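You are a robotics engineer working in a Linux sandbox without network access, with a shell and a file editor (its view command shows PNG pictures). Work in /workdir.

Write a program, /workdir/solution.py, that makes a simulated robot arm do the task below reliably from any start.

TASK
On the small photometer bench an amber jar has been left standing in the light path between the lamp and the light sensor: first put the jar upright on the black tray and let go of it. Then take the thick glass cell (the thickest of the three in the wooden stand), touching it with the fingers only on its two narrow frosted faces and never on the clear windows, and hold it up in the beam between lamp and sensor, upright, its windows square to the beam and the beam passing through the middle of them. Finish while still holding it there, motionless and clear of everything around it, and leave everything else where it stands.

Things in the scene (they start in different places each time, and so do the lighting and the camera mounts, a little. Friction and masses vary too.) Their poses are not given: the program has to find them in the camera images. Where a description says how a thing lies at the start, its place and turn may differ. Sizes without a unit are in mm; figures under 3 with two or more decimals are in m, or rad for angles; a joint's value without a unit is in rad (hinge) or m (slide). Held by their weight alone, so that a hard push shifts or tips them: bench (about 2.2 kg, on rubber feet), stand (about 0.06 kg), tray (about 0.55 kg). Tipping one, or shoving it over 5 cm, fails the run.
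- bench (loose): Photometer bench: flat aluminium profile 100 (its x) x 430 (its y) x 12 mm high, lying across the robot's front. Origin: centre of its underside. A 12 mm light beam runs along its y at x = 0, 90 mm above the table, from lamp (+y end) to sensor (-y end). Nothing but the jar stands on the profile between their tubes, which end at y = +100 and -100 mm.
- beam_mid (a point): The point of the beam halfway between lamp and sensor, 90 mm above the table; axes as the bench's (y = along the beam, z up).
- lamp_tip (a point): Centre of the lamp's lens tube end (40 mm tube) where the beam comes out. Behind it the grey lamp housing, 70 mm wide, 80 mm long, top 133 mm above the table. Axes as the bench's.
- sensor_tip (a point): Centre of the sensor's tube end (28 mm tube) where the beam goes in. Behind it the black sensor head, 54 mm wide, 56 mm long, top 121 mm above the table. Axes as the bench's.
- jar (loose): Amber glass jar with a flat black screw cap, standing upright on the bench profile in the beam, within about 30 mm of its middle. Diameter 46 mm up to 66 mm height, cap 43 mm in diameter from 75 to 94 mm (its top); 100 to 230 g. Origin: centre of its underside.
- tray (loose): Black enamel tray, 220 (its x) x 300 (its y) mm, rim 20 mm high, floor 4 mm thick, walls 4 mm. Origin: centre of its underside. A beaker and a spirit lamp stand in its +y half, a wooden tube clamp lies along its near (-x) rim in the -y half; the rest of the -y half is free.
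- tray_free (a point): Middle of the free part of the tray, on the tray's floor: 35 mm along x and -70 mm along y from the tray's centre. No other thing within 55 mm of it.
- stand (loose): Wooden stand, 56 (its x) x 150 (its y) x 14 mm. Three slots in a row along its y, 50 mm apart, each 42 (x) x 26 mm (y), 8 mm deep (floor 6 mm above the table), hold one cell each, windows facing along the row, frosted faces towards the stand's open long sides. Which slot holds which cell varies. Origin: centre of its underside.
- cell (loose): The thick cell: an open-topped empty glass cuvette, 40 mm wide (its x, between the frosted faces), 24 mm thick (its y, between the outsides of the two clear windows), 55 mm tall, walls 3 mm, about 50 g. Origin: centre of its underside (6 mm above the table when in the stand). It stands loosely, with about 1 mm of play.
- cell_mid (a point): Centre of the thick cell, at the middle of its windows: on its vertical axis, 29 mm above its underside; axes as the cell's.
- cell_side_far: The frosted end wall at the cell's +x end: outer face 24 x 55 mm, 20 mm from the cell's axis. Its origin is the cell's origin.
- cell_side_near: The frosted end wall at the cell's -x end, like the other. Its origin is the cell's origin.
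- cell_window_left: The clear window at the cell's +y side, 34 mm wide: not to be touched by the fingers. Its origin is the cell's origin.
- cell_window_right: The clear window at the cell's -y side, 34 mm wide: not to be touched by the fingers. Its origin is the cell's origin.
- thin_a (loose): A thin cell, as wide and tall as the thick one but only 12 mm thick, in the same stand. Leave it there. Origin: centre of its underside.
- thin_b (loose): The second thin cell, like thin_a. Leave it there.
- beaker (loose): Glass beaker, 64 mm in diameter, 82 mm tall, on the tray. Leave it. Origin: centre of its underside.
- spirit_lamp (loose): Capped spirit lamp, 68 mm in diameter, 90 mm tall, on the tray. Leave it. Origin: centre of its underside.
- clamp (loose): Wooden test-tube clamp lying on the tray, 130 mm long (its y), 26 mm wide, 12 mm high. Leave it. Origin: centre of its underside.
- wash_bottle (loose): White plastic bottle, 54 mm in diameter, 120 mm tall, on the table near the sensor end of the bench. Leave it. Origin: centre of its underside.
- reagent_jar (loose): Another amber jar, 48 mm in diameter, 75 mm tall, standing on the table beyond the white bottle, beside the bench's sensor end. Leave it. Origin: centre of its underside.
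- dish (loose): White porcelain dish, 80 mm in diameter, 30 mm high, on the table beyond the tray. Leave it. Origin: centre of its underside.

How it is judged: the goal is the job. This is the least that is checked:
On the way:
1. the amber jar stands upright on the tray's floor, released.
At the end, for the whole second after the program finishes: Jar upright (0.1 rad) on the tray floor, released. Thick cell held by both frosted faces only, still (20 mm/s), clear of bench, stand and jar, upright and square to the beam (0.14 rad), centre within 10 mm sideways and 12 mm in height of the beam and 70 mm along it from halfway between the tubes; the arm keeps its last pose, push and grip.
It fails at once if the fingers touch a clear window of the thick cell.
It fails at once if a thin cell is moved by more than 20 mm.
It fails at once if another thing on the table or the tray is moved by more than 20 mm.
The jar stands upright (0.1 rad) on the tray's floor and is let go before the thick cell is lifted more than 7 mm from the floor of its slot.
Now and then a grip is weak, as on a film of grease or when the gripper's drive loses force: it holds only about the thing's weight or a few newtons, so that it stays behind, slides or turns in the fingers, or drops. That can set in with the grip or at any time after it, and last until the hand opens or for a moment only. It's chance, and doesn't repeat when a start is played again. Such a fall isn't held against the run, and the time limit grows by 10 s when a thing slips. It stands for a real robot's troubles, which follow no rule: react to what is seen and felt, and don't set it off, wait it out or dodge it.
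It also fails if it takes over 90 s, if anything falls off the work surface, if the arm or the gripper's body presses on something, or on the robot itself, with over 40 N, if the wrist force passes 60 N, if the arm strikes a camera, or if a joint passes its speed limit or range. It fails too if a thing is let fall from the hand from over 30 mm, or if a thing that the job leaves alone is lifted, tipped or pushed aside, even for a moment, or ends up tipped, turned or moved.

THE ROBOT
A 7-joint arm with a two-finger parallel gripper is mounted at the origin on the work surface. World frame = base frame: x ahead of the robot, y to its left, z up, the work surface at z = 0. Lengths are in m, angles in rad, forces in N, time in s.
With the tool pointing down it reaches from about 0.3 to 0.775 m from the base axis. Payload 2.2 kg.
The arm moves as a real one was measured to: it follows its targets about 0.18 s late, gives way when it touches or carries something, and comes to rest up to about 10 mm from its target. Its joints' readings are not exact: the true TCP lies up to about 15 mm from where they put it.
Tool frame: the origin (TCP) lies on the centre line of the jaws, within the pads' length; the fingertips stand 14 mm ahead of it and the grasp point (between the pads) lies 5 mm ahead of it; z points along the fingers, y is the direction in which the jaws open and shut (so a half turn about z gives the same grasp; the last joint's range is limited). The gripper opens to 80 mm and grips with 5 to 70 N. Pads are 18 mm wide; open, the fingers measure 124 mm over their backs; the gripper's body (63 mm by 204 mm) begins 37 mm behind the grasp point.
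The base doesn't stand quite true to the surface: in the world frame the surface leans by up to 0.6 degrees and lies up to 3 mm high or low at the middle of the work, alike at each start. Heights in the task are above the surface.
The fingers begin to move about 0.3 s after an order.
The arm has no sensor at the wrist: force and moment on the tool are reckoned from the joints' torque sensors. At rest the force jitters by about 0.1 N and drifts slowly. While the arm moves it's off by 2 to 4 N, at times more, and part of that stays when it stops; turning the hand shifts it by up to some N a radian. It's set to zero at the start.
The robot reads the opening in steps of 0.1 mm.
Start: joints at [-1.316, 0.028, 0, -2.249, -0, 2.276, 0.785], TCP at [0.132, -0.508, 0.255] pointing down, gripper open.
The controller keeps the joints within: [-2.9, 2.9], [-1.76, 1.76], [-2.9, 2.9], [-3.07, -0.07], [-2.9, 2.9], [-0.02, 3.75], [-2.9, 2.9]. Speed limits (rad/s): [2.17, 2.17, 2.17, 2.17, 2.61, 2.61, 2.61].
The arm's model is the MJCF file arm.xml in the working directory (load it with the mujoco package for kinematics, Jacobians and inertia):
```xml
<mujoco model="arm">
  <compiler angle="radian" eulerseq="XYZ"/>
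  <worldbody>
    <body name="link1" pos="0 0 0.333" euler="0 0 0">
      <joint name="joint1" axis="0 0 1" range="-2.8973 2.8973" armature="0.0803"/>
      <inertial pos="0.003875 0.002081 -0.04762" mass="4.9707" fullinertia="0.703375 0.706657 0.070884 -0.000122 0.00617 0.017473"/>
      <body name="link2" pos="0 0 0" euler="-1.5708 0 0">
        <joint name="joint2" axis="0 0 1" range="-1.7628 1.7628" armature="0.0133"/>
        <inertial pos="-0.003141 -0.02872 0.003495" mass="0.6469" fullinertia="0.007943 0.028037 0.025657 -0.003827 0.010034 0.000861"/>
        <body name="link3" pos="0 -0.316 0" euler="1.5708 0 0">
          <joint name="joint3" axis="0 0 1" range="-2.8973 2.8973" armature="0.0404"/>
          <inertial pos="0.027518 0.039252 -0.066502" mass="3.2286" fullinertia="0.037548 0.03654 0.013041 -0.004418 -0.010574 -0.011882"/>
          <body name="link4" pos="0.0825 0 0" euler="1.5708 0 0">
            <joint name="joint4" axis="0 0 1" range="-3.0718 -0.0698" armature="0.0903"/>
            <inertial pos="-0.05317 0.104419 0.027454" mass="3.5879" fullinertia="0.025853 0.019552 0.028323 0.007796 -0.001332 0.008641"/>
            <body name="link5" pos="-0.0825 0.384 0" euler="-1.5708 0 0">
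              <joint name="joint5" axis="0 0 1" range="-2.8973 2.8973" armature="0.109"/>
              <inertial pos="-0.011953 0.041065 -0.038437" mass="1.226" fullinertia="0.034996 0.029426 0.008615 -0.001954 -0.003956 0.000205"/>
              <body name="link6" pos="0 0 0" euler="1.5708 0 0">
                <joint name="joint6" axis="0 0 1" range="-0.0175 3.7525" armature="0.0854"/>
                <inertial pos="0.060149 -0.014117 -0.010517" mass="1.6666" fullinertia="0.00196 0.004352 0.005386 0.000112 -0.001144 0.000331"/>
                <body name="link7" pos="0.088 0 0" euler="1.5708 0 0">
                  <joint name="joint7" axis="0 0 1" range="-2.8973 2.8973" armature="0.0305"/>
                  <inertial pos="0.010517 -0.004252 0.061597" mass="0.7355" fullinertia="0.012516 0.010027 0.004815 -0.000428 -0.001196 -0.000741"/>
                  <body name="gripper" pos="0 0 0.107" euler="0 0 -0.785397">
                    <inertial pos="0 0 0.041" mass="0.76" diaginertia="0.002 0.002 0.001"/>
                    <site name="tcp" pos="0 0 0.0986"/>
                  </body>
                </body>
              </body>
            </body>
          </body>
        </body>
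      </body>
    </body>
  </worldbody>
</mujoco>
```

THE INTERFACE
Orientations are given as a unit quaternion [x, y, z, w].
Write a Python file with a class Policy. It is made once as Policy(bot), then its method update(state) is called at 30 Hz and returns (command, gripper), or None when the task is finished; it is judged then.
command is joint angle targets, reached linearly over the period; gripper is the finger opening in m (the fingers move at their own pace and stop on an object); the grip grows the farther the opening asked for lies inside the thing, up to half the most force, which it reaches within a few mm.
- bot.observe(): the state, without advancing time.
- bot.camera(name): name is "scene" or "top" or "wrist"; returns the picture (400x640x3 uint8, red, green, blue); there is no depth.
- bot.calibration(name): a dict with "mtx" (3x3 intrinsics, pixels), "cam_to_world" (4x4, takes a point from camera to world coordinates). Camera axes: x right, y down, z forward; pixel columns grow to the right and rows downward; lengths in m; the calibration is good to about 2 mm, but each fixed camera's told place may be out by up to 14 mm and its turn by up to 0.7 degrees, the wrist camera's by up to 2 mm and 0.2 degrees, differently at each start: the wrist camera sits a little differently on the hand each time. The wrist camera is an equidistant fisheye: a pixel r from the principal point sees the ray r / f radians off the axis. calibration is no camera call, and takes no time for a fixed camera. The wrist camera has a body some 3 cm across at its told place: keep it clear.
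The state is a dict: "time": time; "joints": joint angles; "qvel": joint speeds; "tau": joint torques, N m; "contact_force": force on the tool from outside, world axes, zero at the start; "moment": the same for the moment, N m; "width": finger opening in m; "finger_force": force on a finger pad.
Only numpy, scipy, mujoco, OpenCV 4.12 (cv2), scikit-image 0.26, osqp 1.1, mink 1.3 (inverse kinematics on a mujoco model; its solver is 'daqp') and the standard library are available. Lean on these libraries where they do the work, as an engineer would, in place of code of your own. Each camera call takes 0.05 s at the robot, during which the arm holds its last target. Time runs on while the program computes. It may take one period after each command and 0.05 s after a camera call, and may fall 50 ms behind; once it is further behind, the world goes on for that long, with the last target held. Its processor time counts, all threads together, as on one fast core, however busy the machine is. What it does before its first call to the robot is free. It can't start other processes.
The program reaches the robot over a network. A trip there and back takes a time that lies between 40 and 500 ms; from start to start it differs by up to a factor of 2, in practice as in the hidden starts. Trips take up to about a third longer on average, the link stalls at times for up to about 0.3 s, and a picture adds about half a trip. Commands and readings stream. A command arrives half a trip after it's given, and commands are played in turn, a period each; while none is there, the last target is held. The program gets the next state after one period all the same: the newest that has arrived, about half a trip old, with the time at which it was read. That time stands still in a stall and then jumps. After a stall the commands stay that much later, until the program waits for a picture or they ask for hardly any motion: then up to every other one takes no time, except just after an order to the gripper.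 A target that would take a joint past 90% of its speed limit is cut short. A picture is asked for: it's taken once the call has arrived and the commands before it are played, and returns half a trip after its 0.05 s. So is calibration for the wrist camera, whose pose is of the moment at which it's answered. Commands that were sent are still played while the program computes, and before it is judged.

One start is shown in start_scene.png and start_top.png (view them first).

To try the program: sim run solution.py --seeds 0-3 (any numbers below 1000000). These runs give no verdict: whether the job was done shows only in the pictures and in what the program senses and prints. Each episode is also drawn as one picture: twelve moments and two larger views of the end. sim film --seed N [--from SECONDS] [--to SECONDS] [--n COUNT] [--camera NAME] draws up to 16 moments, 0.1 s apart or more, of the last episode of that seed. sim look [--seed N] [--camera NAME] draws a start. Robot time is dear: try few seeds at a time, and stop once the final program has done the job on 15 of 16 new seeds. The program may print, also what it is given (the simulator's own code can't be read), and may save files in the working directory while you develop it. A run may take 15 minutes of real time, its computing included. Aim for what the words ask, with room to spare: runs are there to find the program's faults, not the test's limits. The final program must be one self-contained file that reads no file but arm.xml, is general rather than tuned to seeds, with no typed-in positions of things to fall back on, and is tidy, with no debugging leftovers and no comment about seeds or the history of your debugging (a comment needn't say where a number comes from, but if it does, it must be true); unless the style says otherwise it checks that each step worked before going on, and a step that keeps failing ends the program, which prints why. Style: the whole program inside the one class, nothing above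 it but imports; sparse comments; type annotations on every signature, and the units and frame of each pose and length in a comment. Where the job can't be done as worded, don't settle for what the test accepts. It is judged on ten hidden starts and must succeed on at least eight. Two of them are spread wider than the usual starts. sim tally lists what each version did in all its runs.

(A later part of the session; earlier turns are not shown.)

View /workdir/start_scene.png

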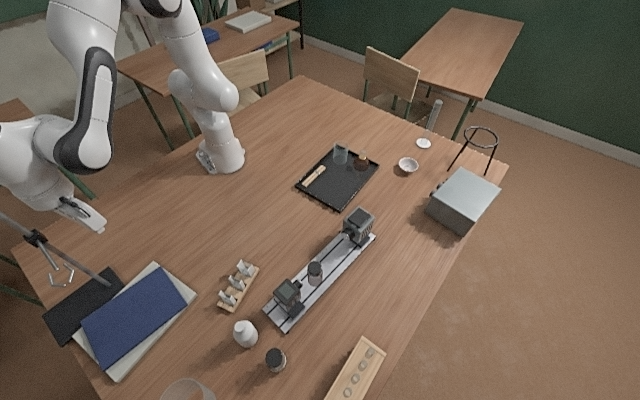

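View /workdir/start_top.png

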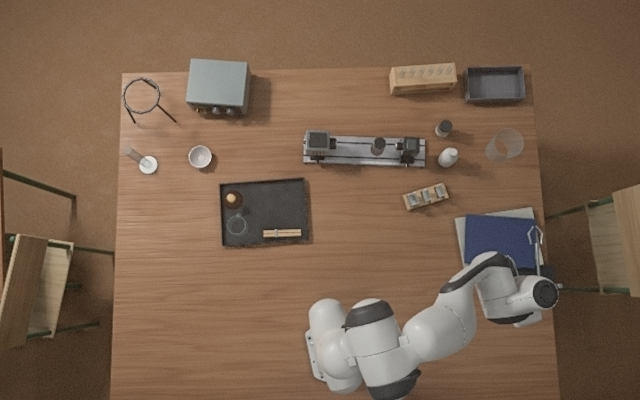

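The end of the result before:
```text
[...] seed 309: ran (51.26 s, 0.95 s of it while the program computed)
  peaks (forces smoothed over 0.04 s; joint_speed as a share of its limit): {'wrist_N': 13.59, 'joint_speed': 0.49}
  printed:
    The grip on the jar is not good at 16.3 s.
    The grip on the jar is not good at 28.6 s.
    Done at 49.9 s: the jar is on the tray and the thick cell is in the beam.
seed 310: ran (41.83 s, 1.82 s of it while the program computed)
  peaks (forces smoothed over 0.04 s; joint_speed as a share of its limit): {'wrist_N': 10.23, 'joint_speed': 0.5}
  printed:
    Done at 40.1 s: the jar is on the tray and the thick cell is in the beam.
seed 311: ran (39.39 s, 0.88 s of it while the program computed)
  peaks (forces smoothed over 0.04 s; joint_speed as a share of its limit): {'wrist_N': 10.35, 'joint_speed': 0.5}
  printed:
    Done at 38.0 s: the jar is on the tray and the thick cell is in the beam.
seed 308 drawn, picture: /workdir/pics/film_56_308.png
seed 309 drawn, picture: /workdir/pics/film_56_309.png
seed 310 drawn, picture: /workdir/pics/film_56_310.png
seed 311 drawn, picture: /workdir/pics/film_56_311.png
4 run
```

```bash
cd /workdir && sim film --seed 309 --from 15 --to 35 --n 16 --camera wrist
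```

View /workdir/pics/film_56_308.png

View /workdir/pics/film_56_309.png

View /workdir/pics/film_56_310.png

View /workdir/pics/film_56_311.png

```text
picture: /workdir/pics/part_6_309.png
```

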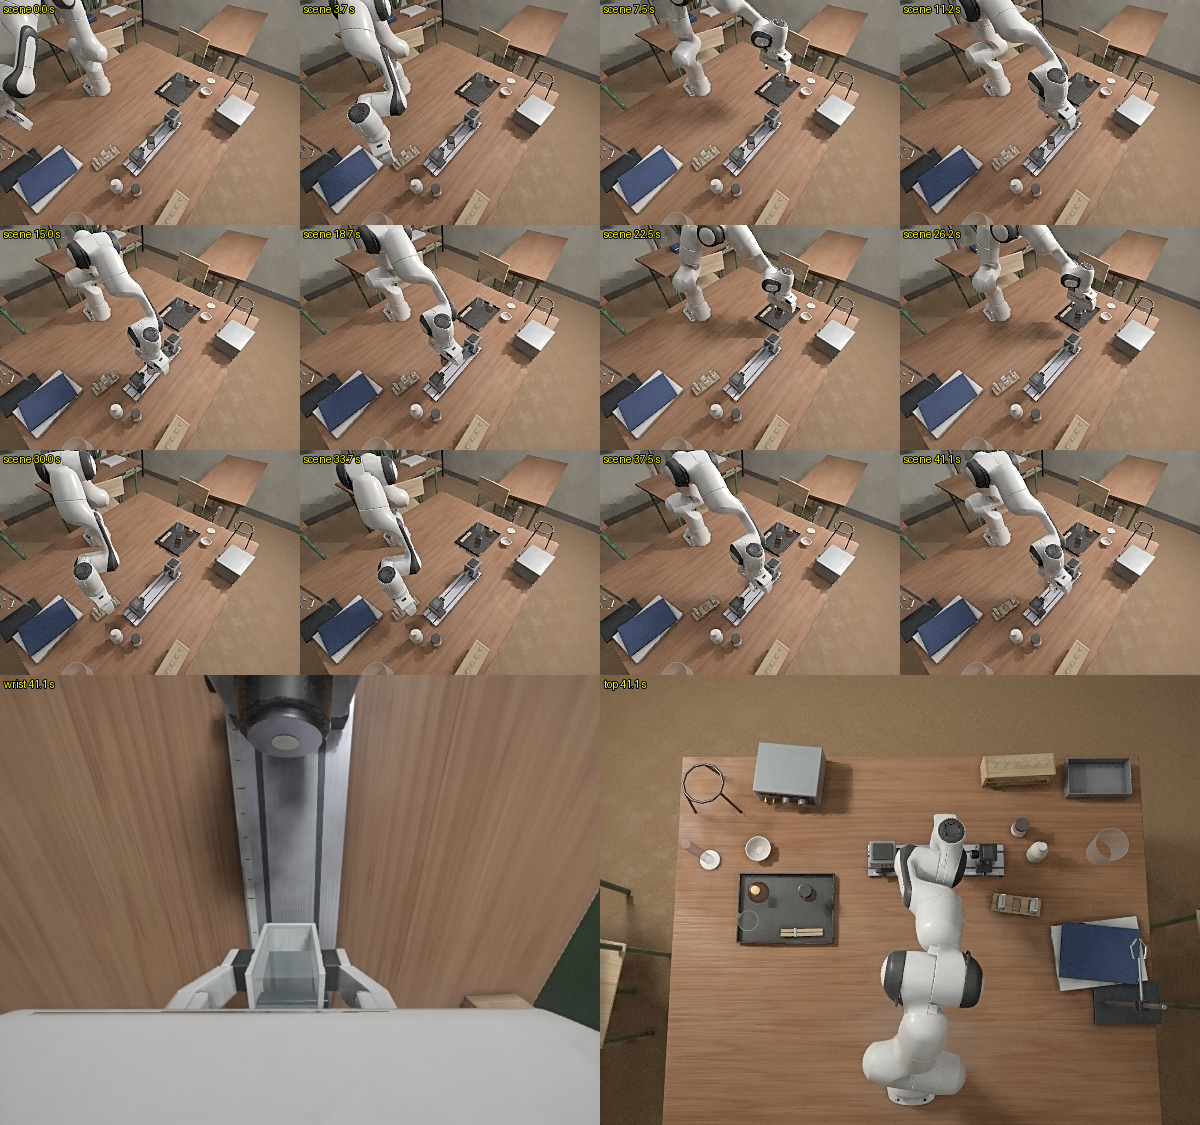

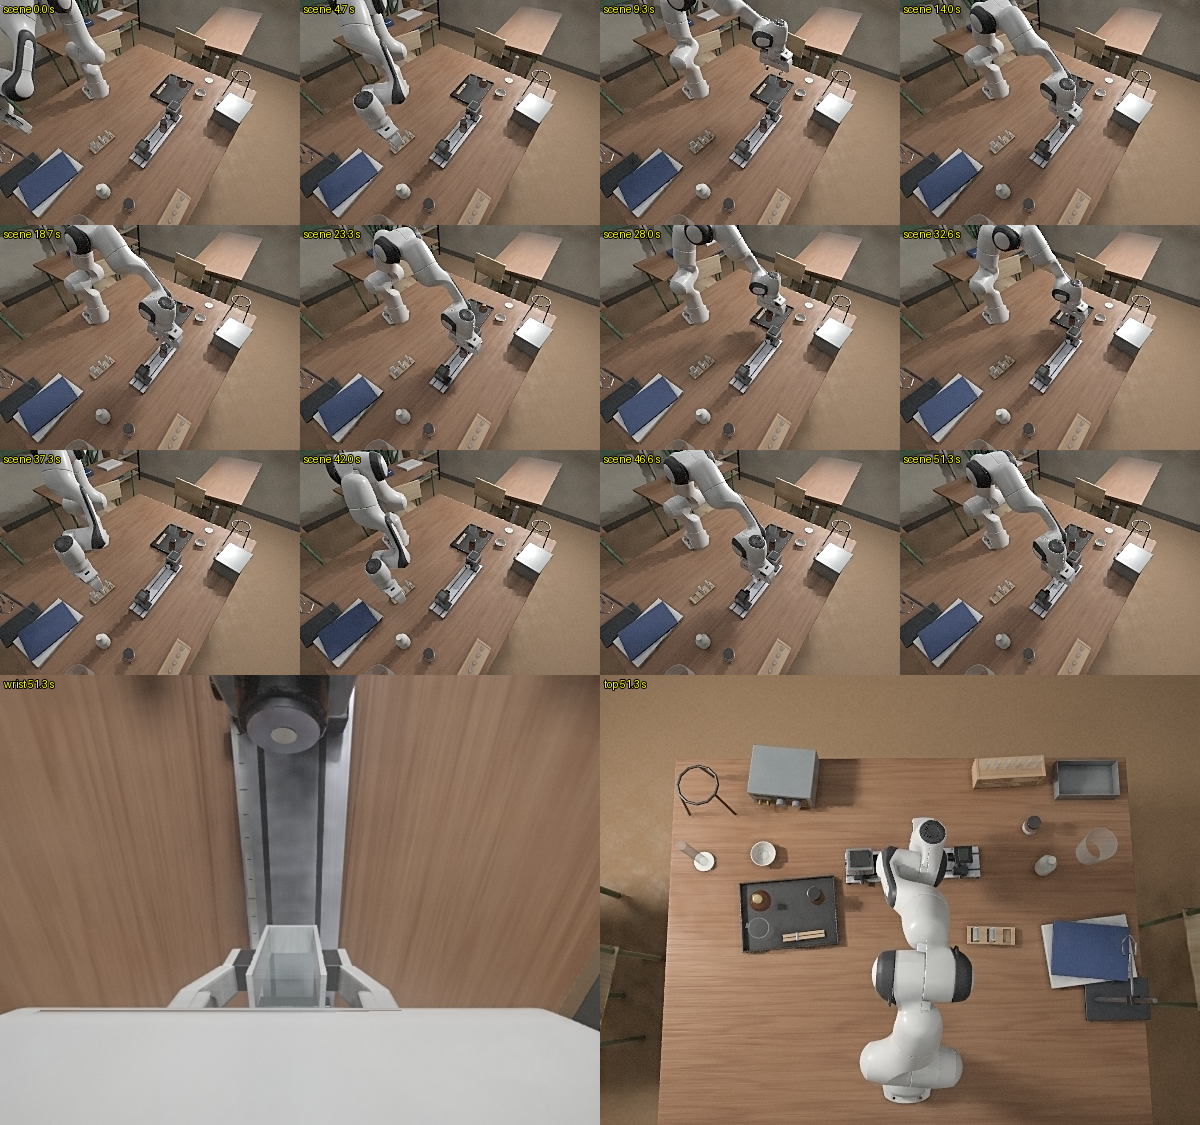

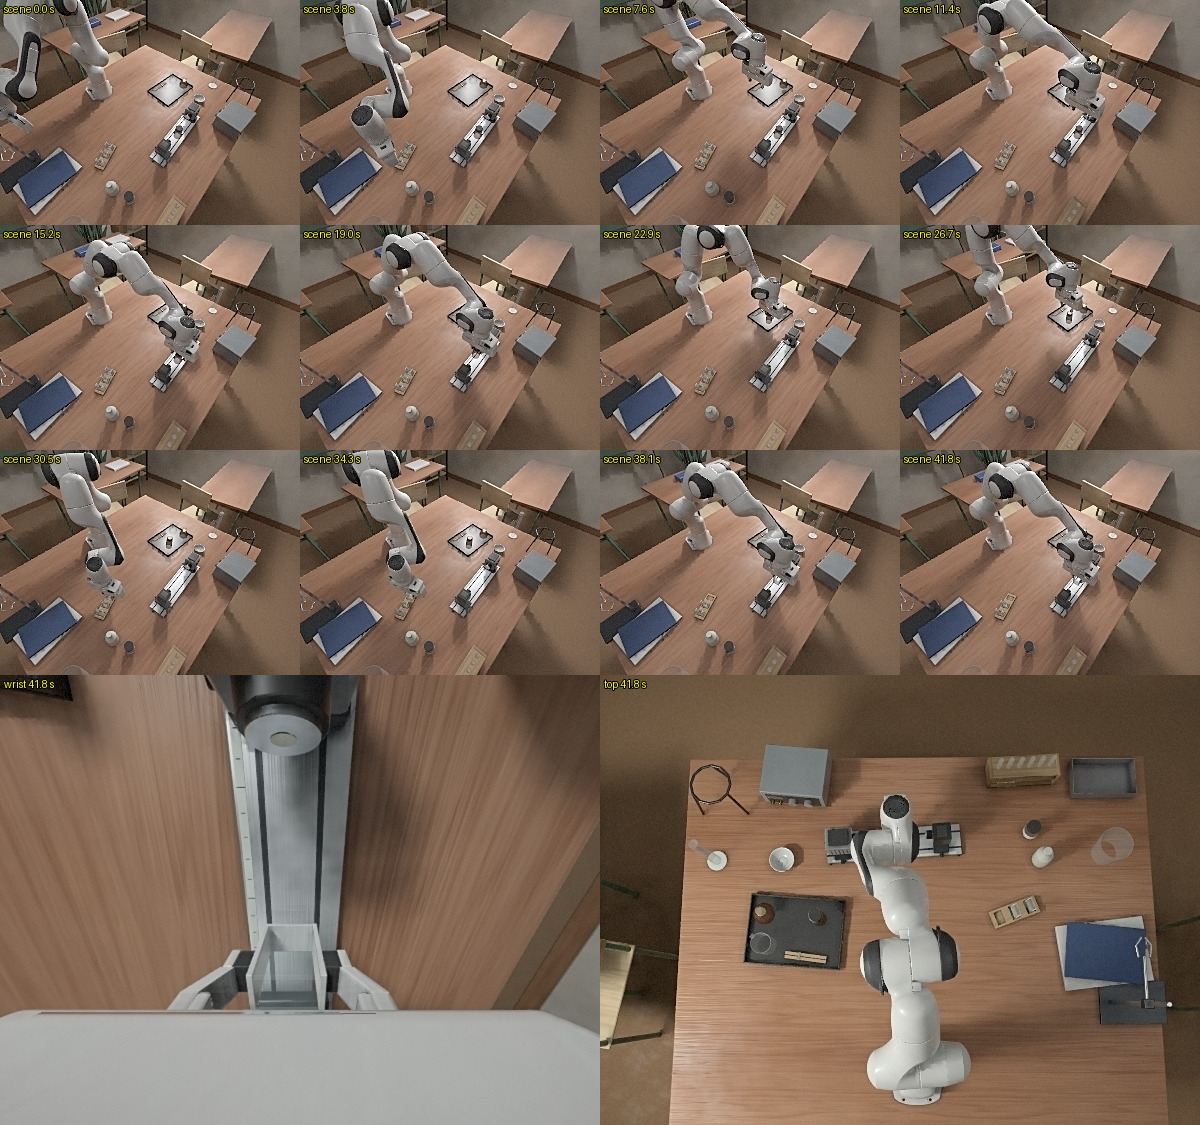

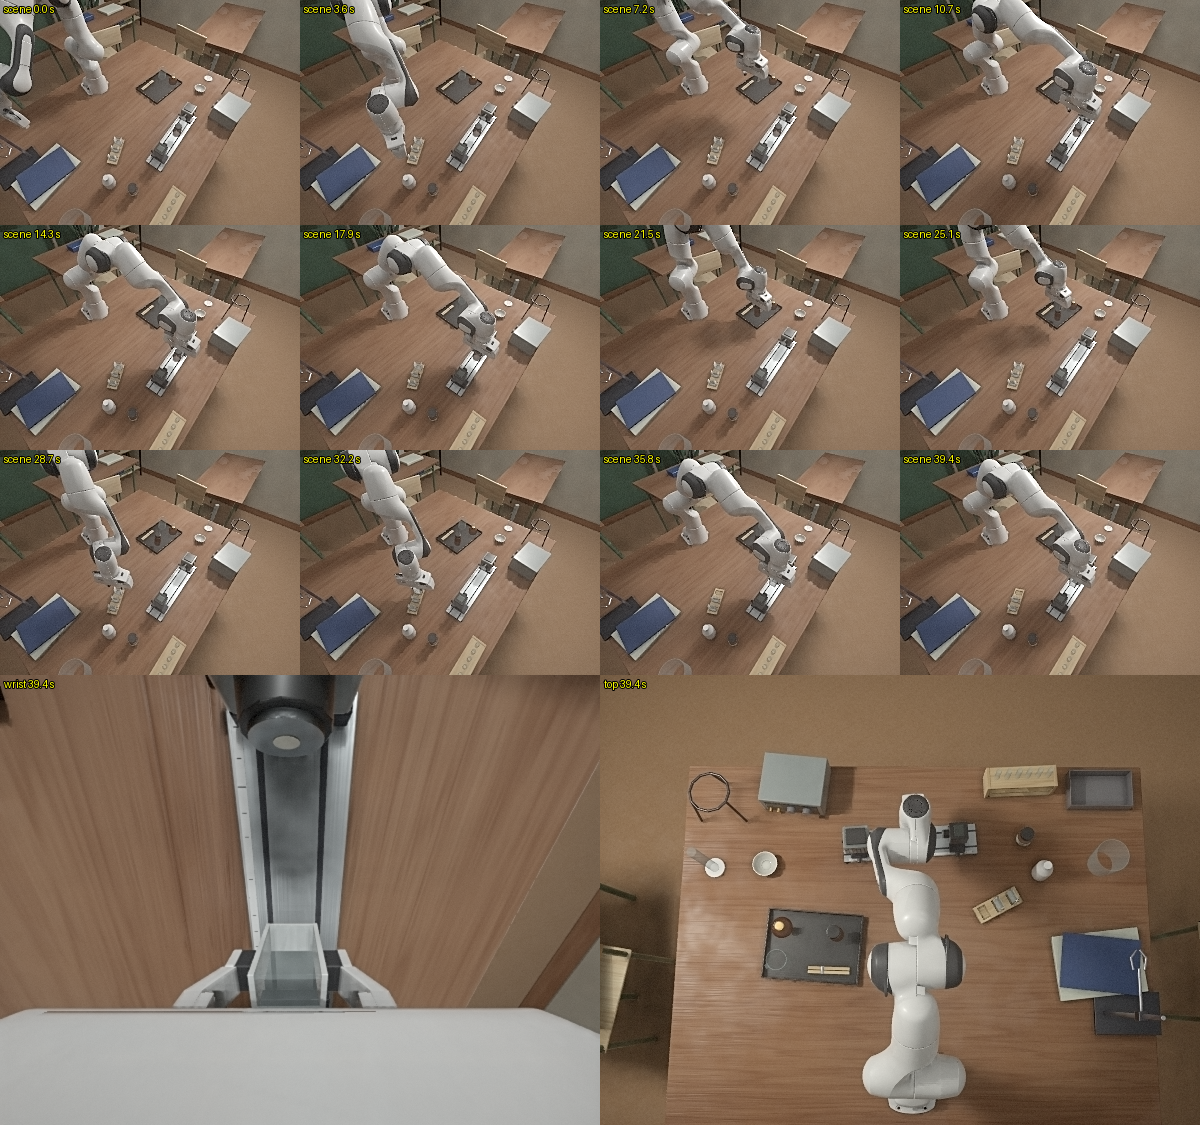

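View /workdir/pics/part_6_309.png

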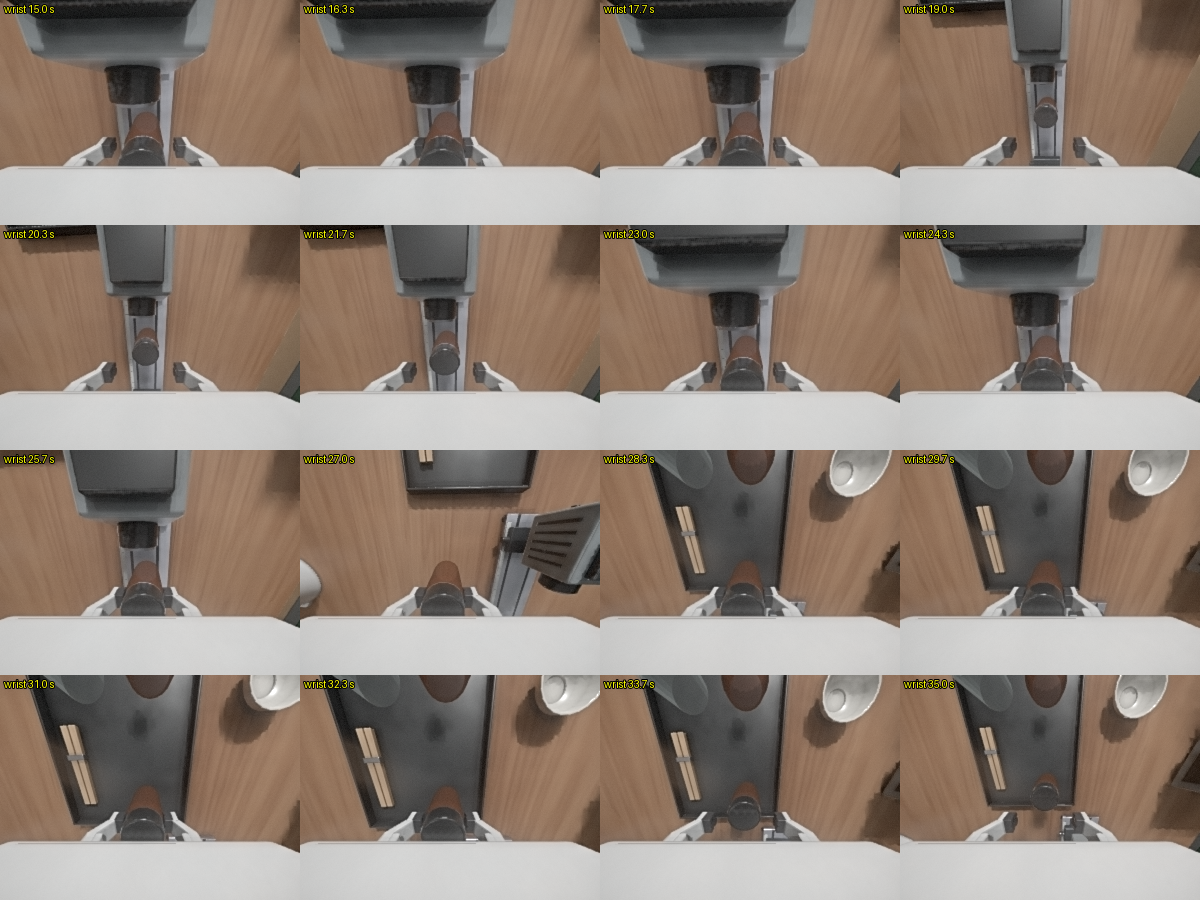

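```bash
cd /workdir && sim film --seed 309 --from 27.9 --to 30.1 --n 12 --camera wrist; sim run solution.py --seeds 312-315 2>&1 | tail -40
```

```text
picture: /workdir/pics/part_7_309.png
seed 312: ran (38.46 s, 1.18 s of it while the program computed)
  peaks (forces smoothed over 0.04 s; joint_speed as a share of its limit): {'wrist_N': 15.93, 'joint_speed': 0.45}
  printed:
    Done at 37.1 s: the jar is on the tray and the thick cell is in the beam.
seed 313: ran (40.24 s, 0.84 s of it while the program computed)
  peaks (forces smoothed over 0.04 s; joint_speed as a share of its limit): {'wrist_N': 9.6, 'joint_speed': 0.48}
  printed:
    Done at 38.9 s: the jar is on the tray and the thick cell is in the beam.
seed 314: ran (40.01 s, 0.89 s of it while the program computed)
  peaks (forces smoothed over 0.04 s; joint_speed as a share of its limit): {'wrist_N': 5.61, 'joint_speed': 0.5}
  printed:
    Done at 38.6 s: the jar is on the tray and the thick cell is in the beam.
seed 315: ran (44.27 s, 0.86 s of it while the program computed)
  peaks (forces smoothed over 0.04 s; joint_speed as a share of its limit): {'wrist_N': 2.49, 'joint_speed': 0.49}
  printed:
    Done at 42.9 s: the jar is on the tray and the thick cell is in the beam.
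seed 312 drawn, picture: /workdir/pics/film_60_312.png
seed 313 drawn, picture: /workdir/pics/film_60_313.png
seed 314 drawn, picture: /workdir/pics/film_60_314.png
seed 315 drawn, picture: /workdir/pics/film_60_315.png
4 run
```

View /workdir/pics/part_7_309.png

View /workdir/pics/film_60_312.png

View /workdir/pics/film_60_313.png

View /workdir/pics/film_60_314.png

View /workdir/pics/film_60_315.png

```bash
cd /workdir && md5sum solution.py; sim tally | tail -40; grep -n -i -E "seed|debug|todo|lambda|open\(" solution.py; python - <<'EOF'
import ast
t=ast.parse(open('/workdir/solution.py').read())
print({type(n).__name__ for n in t.body})
for n in ast.walk(t):
    if isinstance(n,ast.FunctionDef):
        assert n.returns is not None and all(a.annotation or a.arg=='self' for a in n.args.args),n.name
print('annotations ok')
EOF
```

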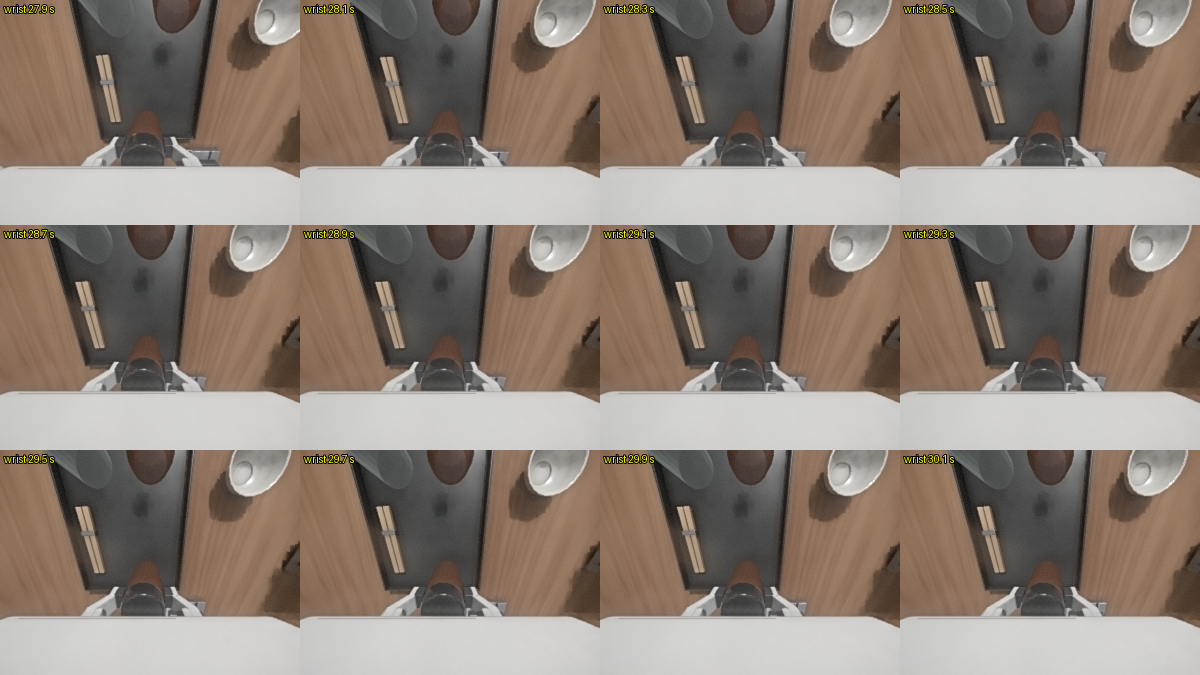

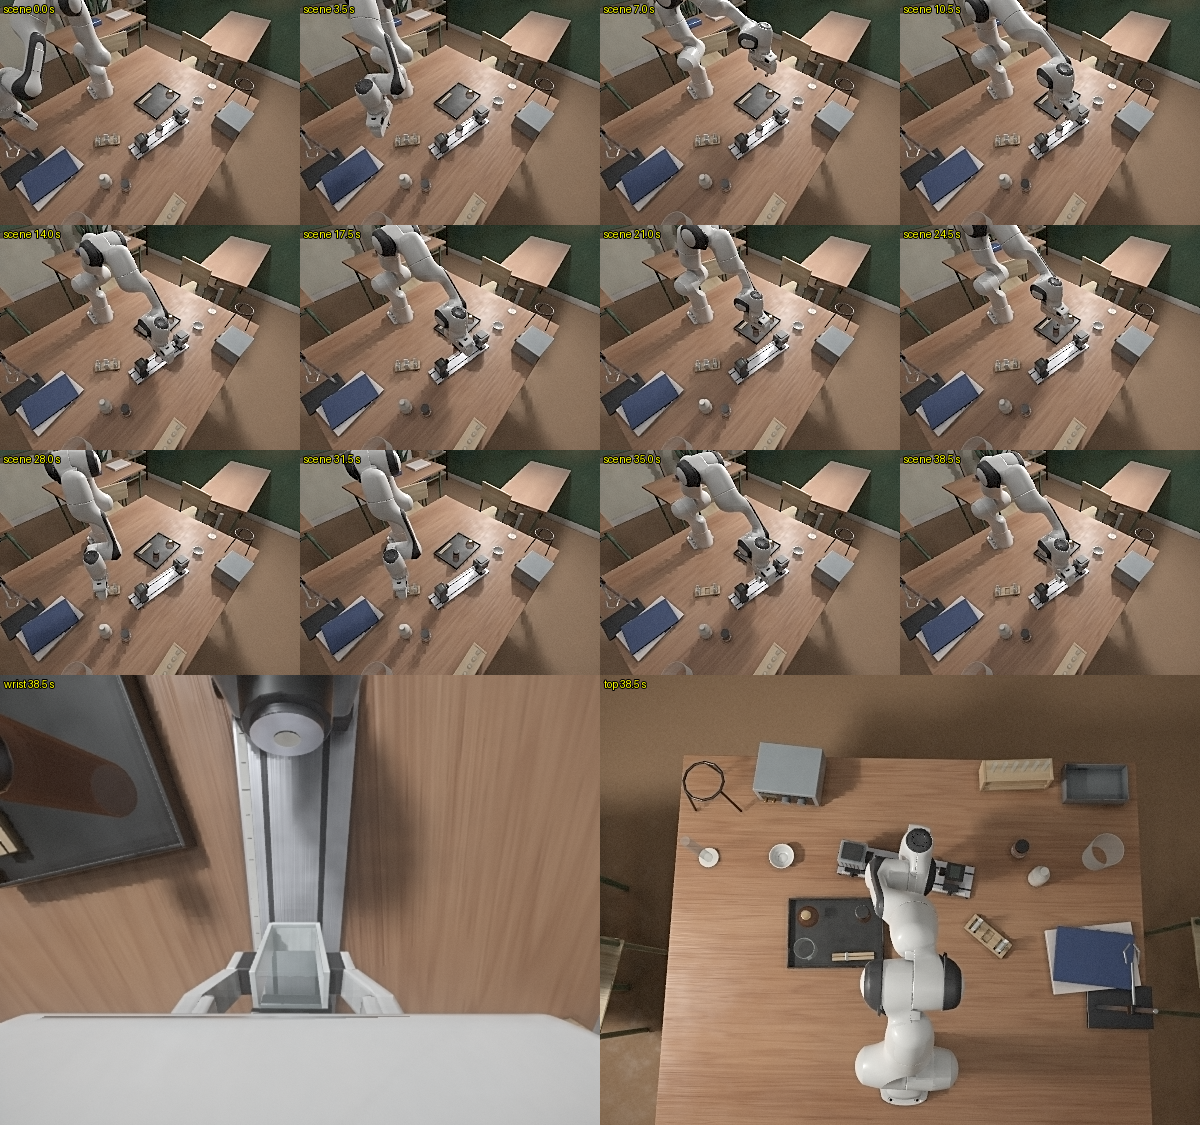

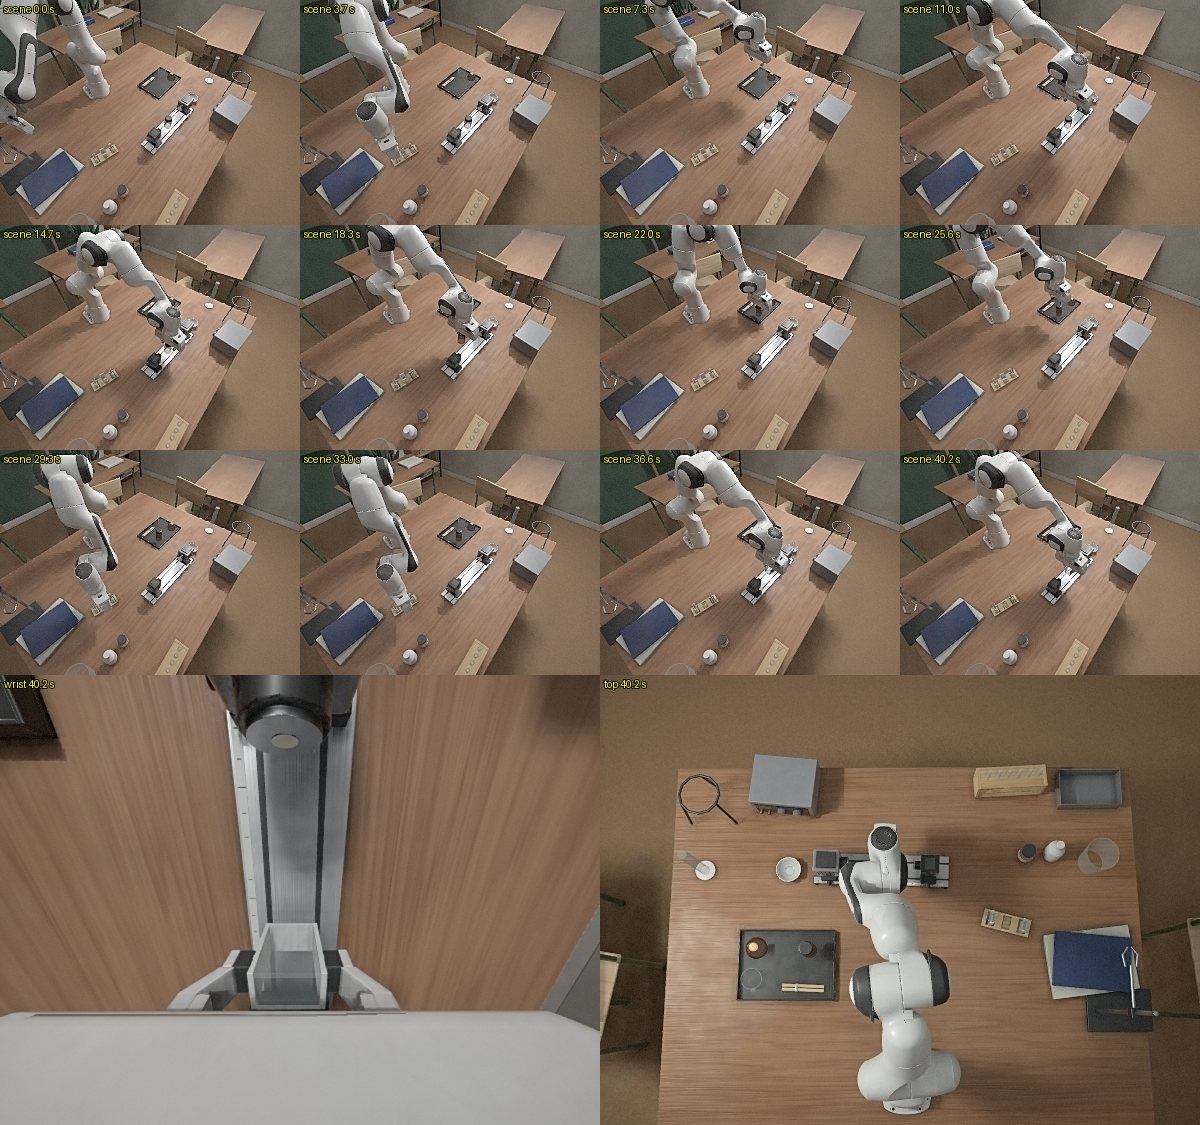

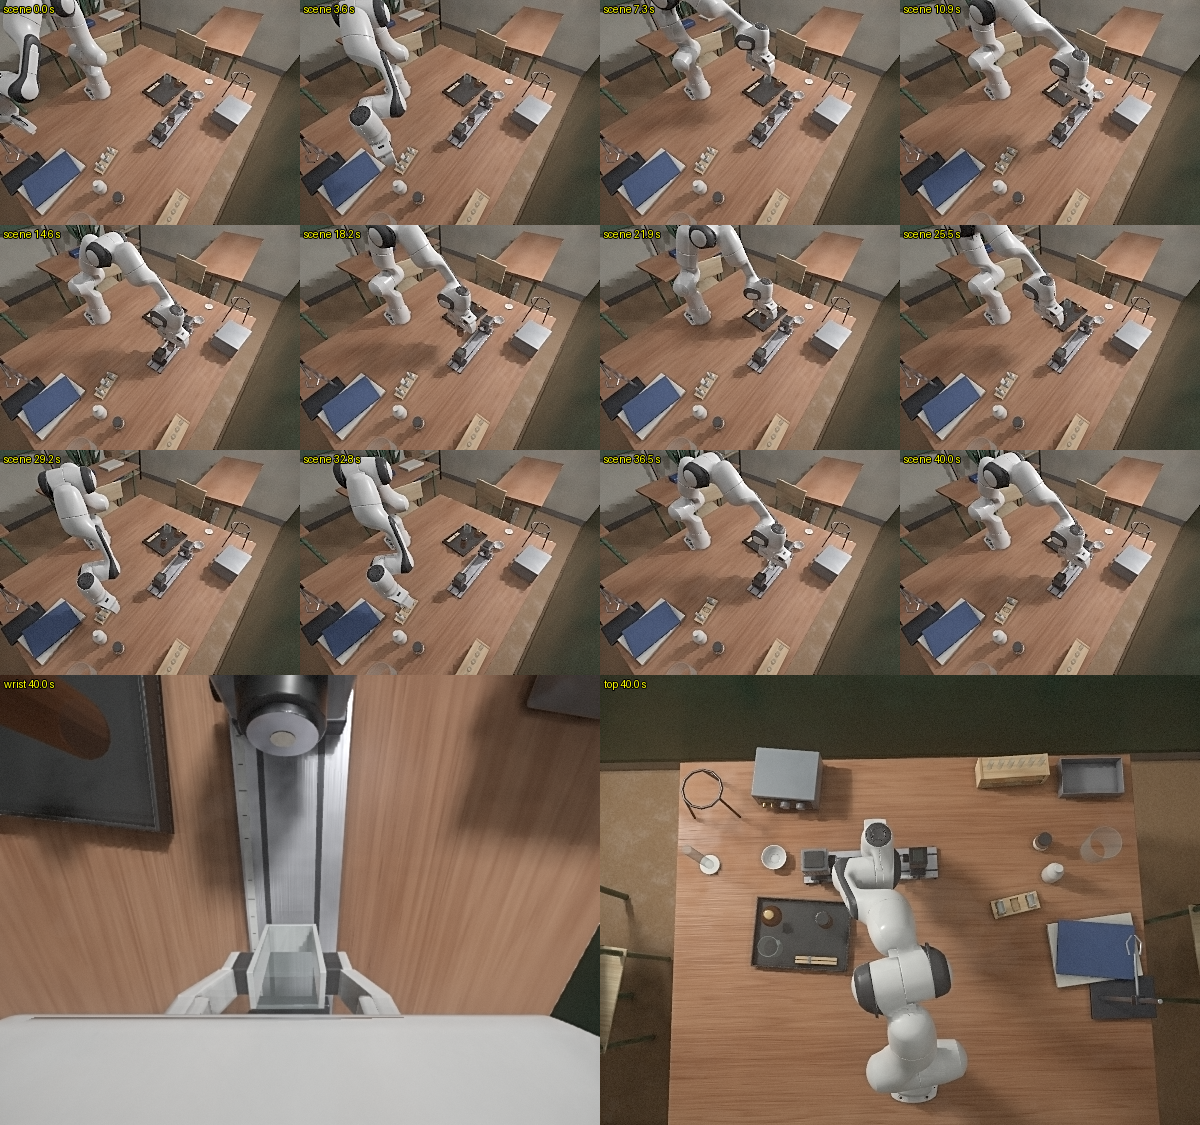

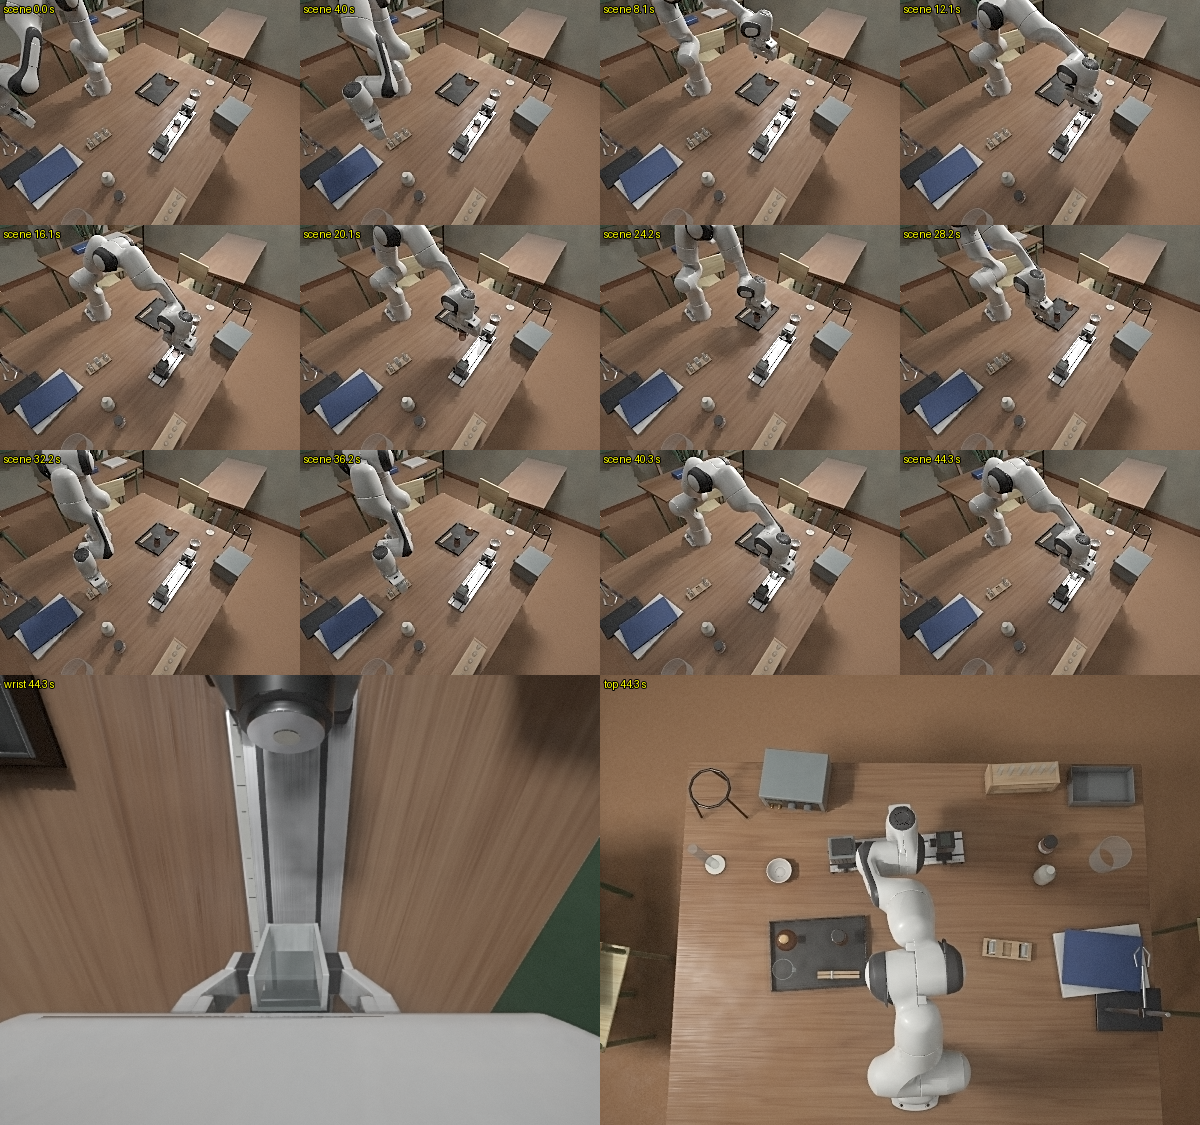

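```text
c789b219f105b5f4fc99b165f3cf88f3  solution.py
versions 1-6: 12 runs
version 7, dev/logged.py: 6 runs, on seeds 2-7; peak wrist force 10 N, highest fall 9 mm, largest shift of a thing to be left alone 0 mm
version 8, dev/logged.py: 4 runs, on seeds 8-11; peak wrist force 23 N, highest fall 43 mm, largest shift of a thing to be left alone 0 mm
version 9, dev/logged.py: 1 runs, on seeds 11; peak wrist force 11 N, highest fall 0 mm, largest shift of a thing to be left alone 0 mm
version 10, dev/logged.py: 2 runs, on seeds 8-9; peak wrist force 11 N, highest fall 60 mm, largest shift of a thing to be left alone 90 mm
version 11, dev/logged.py: 1 runs, on seeds 11; peak wrist force 4 N, highest fall 45 mm, largest shift of a thing to be left alone 0 mm
version 12, dev/logged.py: 2 runs, on seeds 1,8; peak wrist force 10 N, highest fall 77 mm, largest shift of a thing to be left alone 7 mm
version 13, dev/logged.py: 2 runs, on seeds 1,8; peak wrist force 10 N, highest fall 56 mm, largest shift of a thing to be left alone 0 mm
version 14, dev/logged.py: 1 runs, on seeds 15; peak wrist force 9 N, highest fall 34 mm, largest shift of a thing to be left alone 0 mm
version 15, dev/logged.py: 3 runs, on seeds 17,109,207; peak wrist force 8 N, highest fall 0 mm, largest shift of a thing to be left alone 0 mm
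version 16, solution.py: 8 runs, on seeds 200-207; peak wrist force 12 N, highest fall 0 mm, largest shift of a thing to be left alone 0 mm
version 17, dev/logged.py: 2 runs, on seeds 15,207; peak wrist force 5 N, highest fall 0 mm, largest shift of a thing to be left alone 0 mm
version 18, solution.py as it stands: 16 runs, on seeds 300-315; peak wrist force 16 N, highest fall 0 mm, largest shift of a thing to be left alone 0 mm
{'Import', 'ImportFrom', 'ClassDef'}
annotations ok
```

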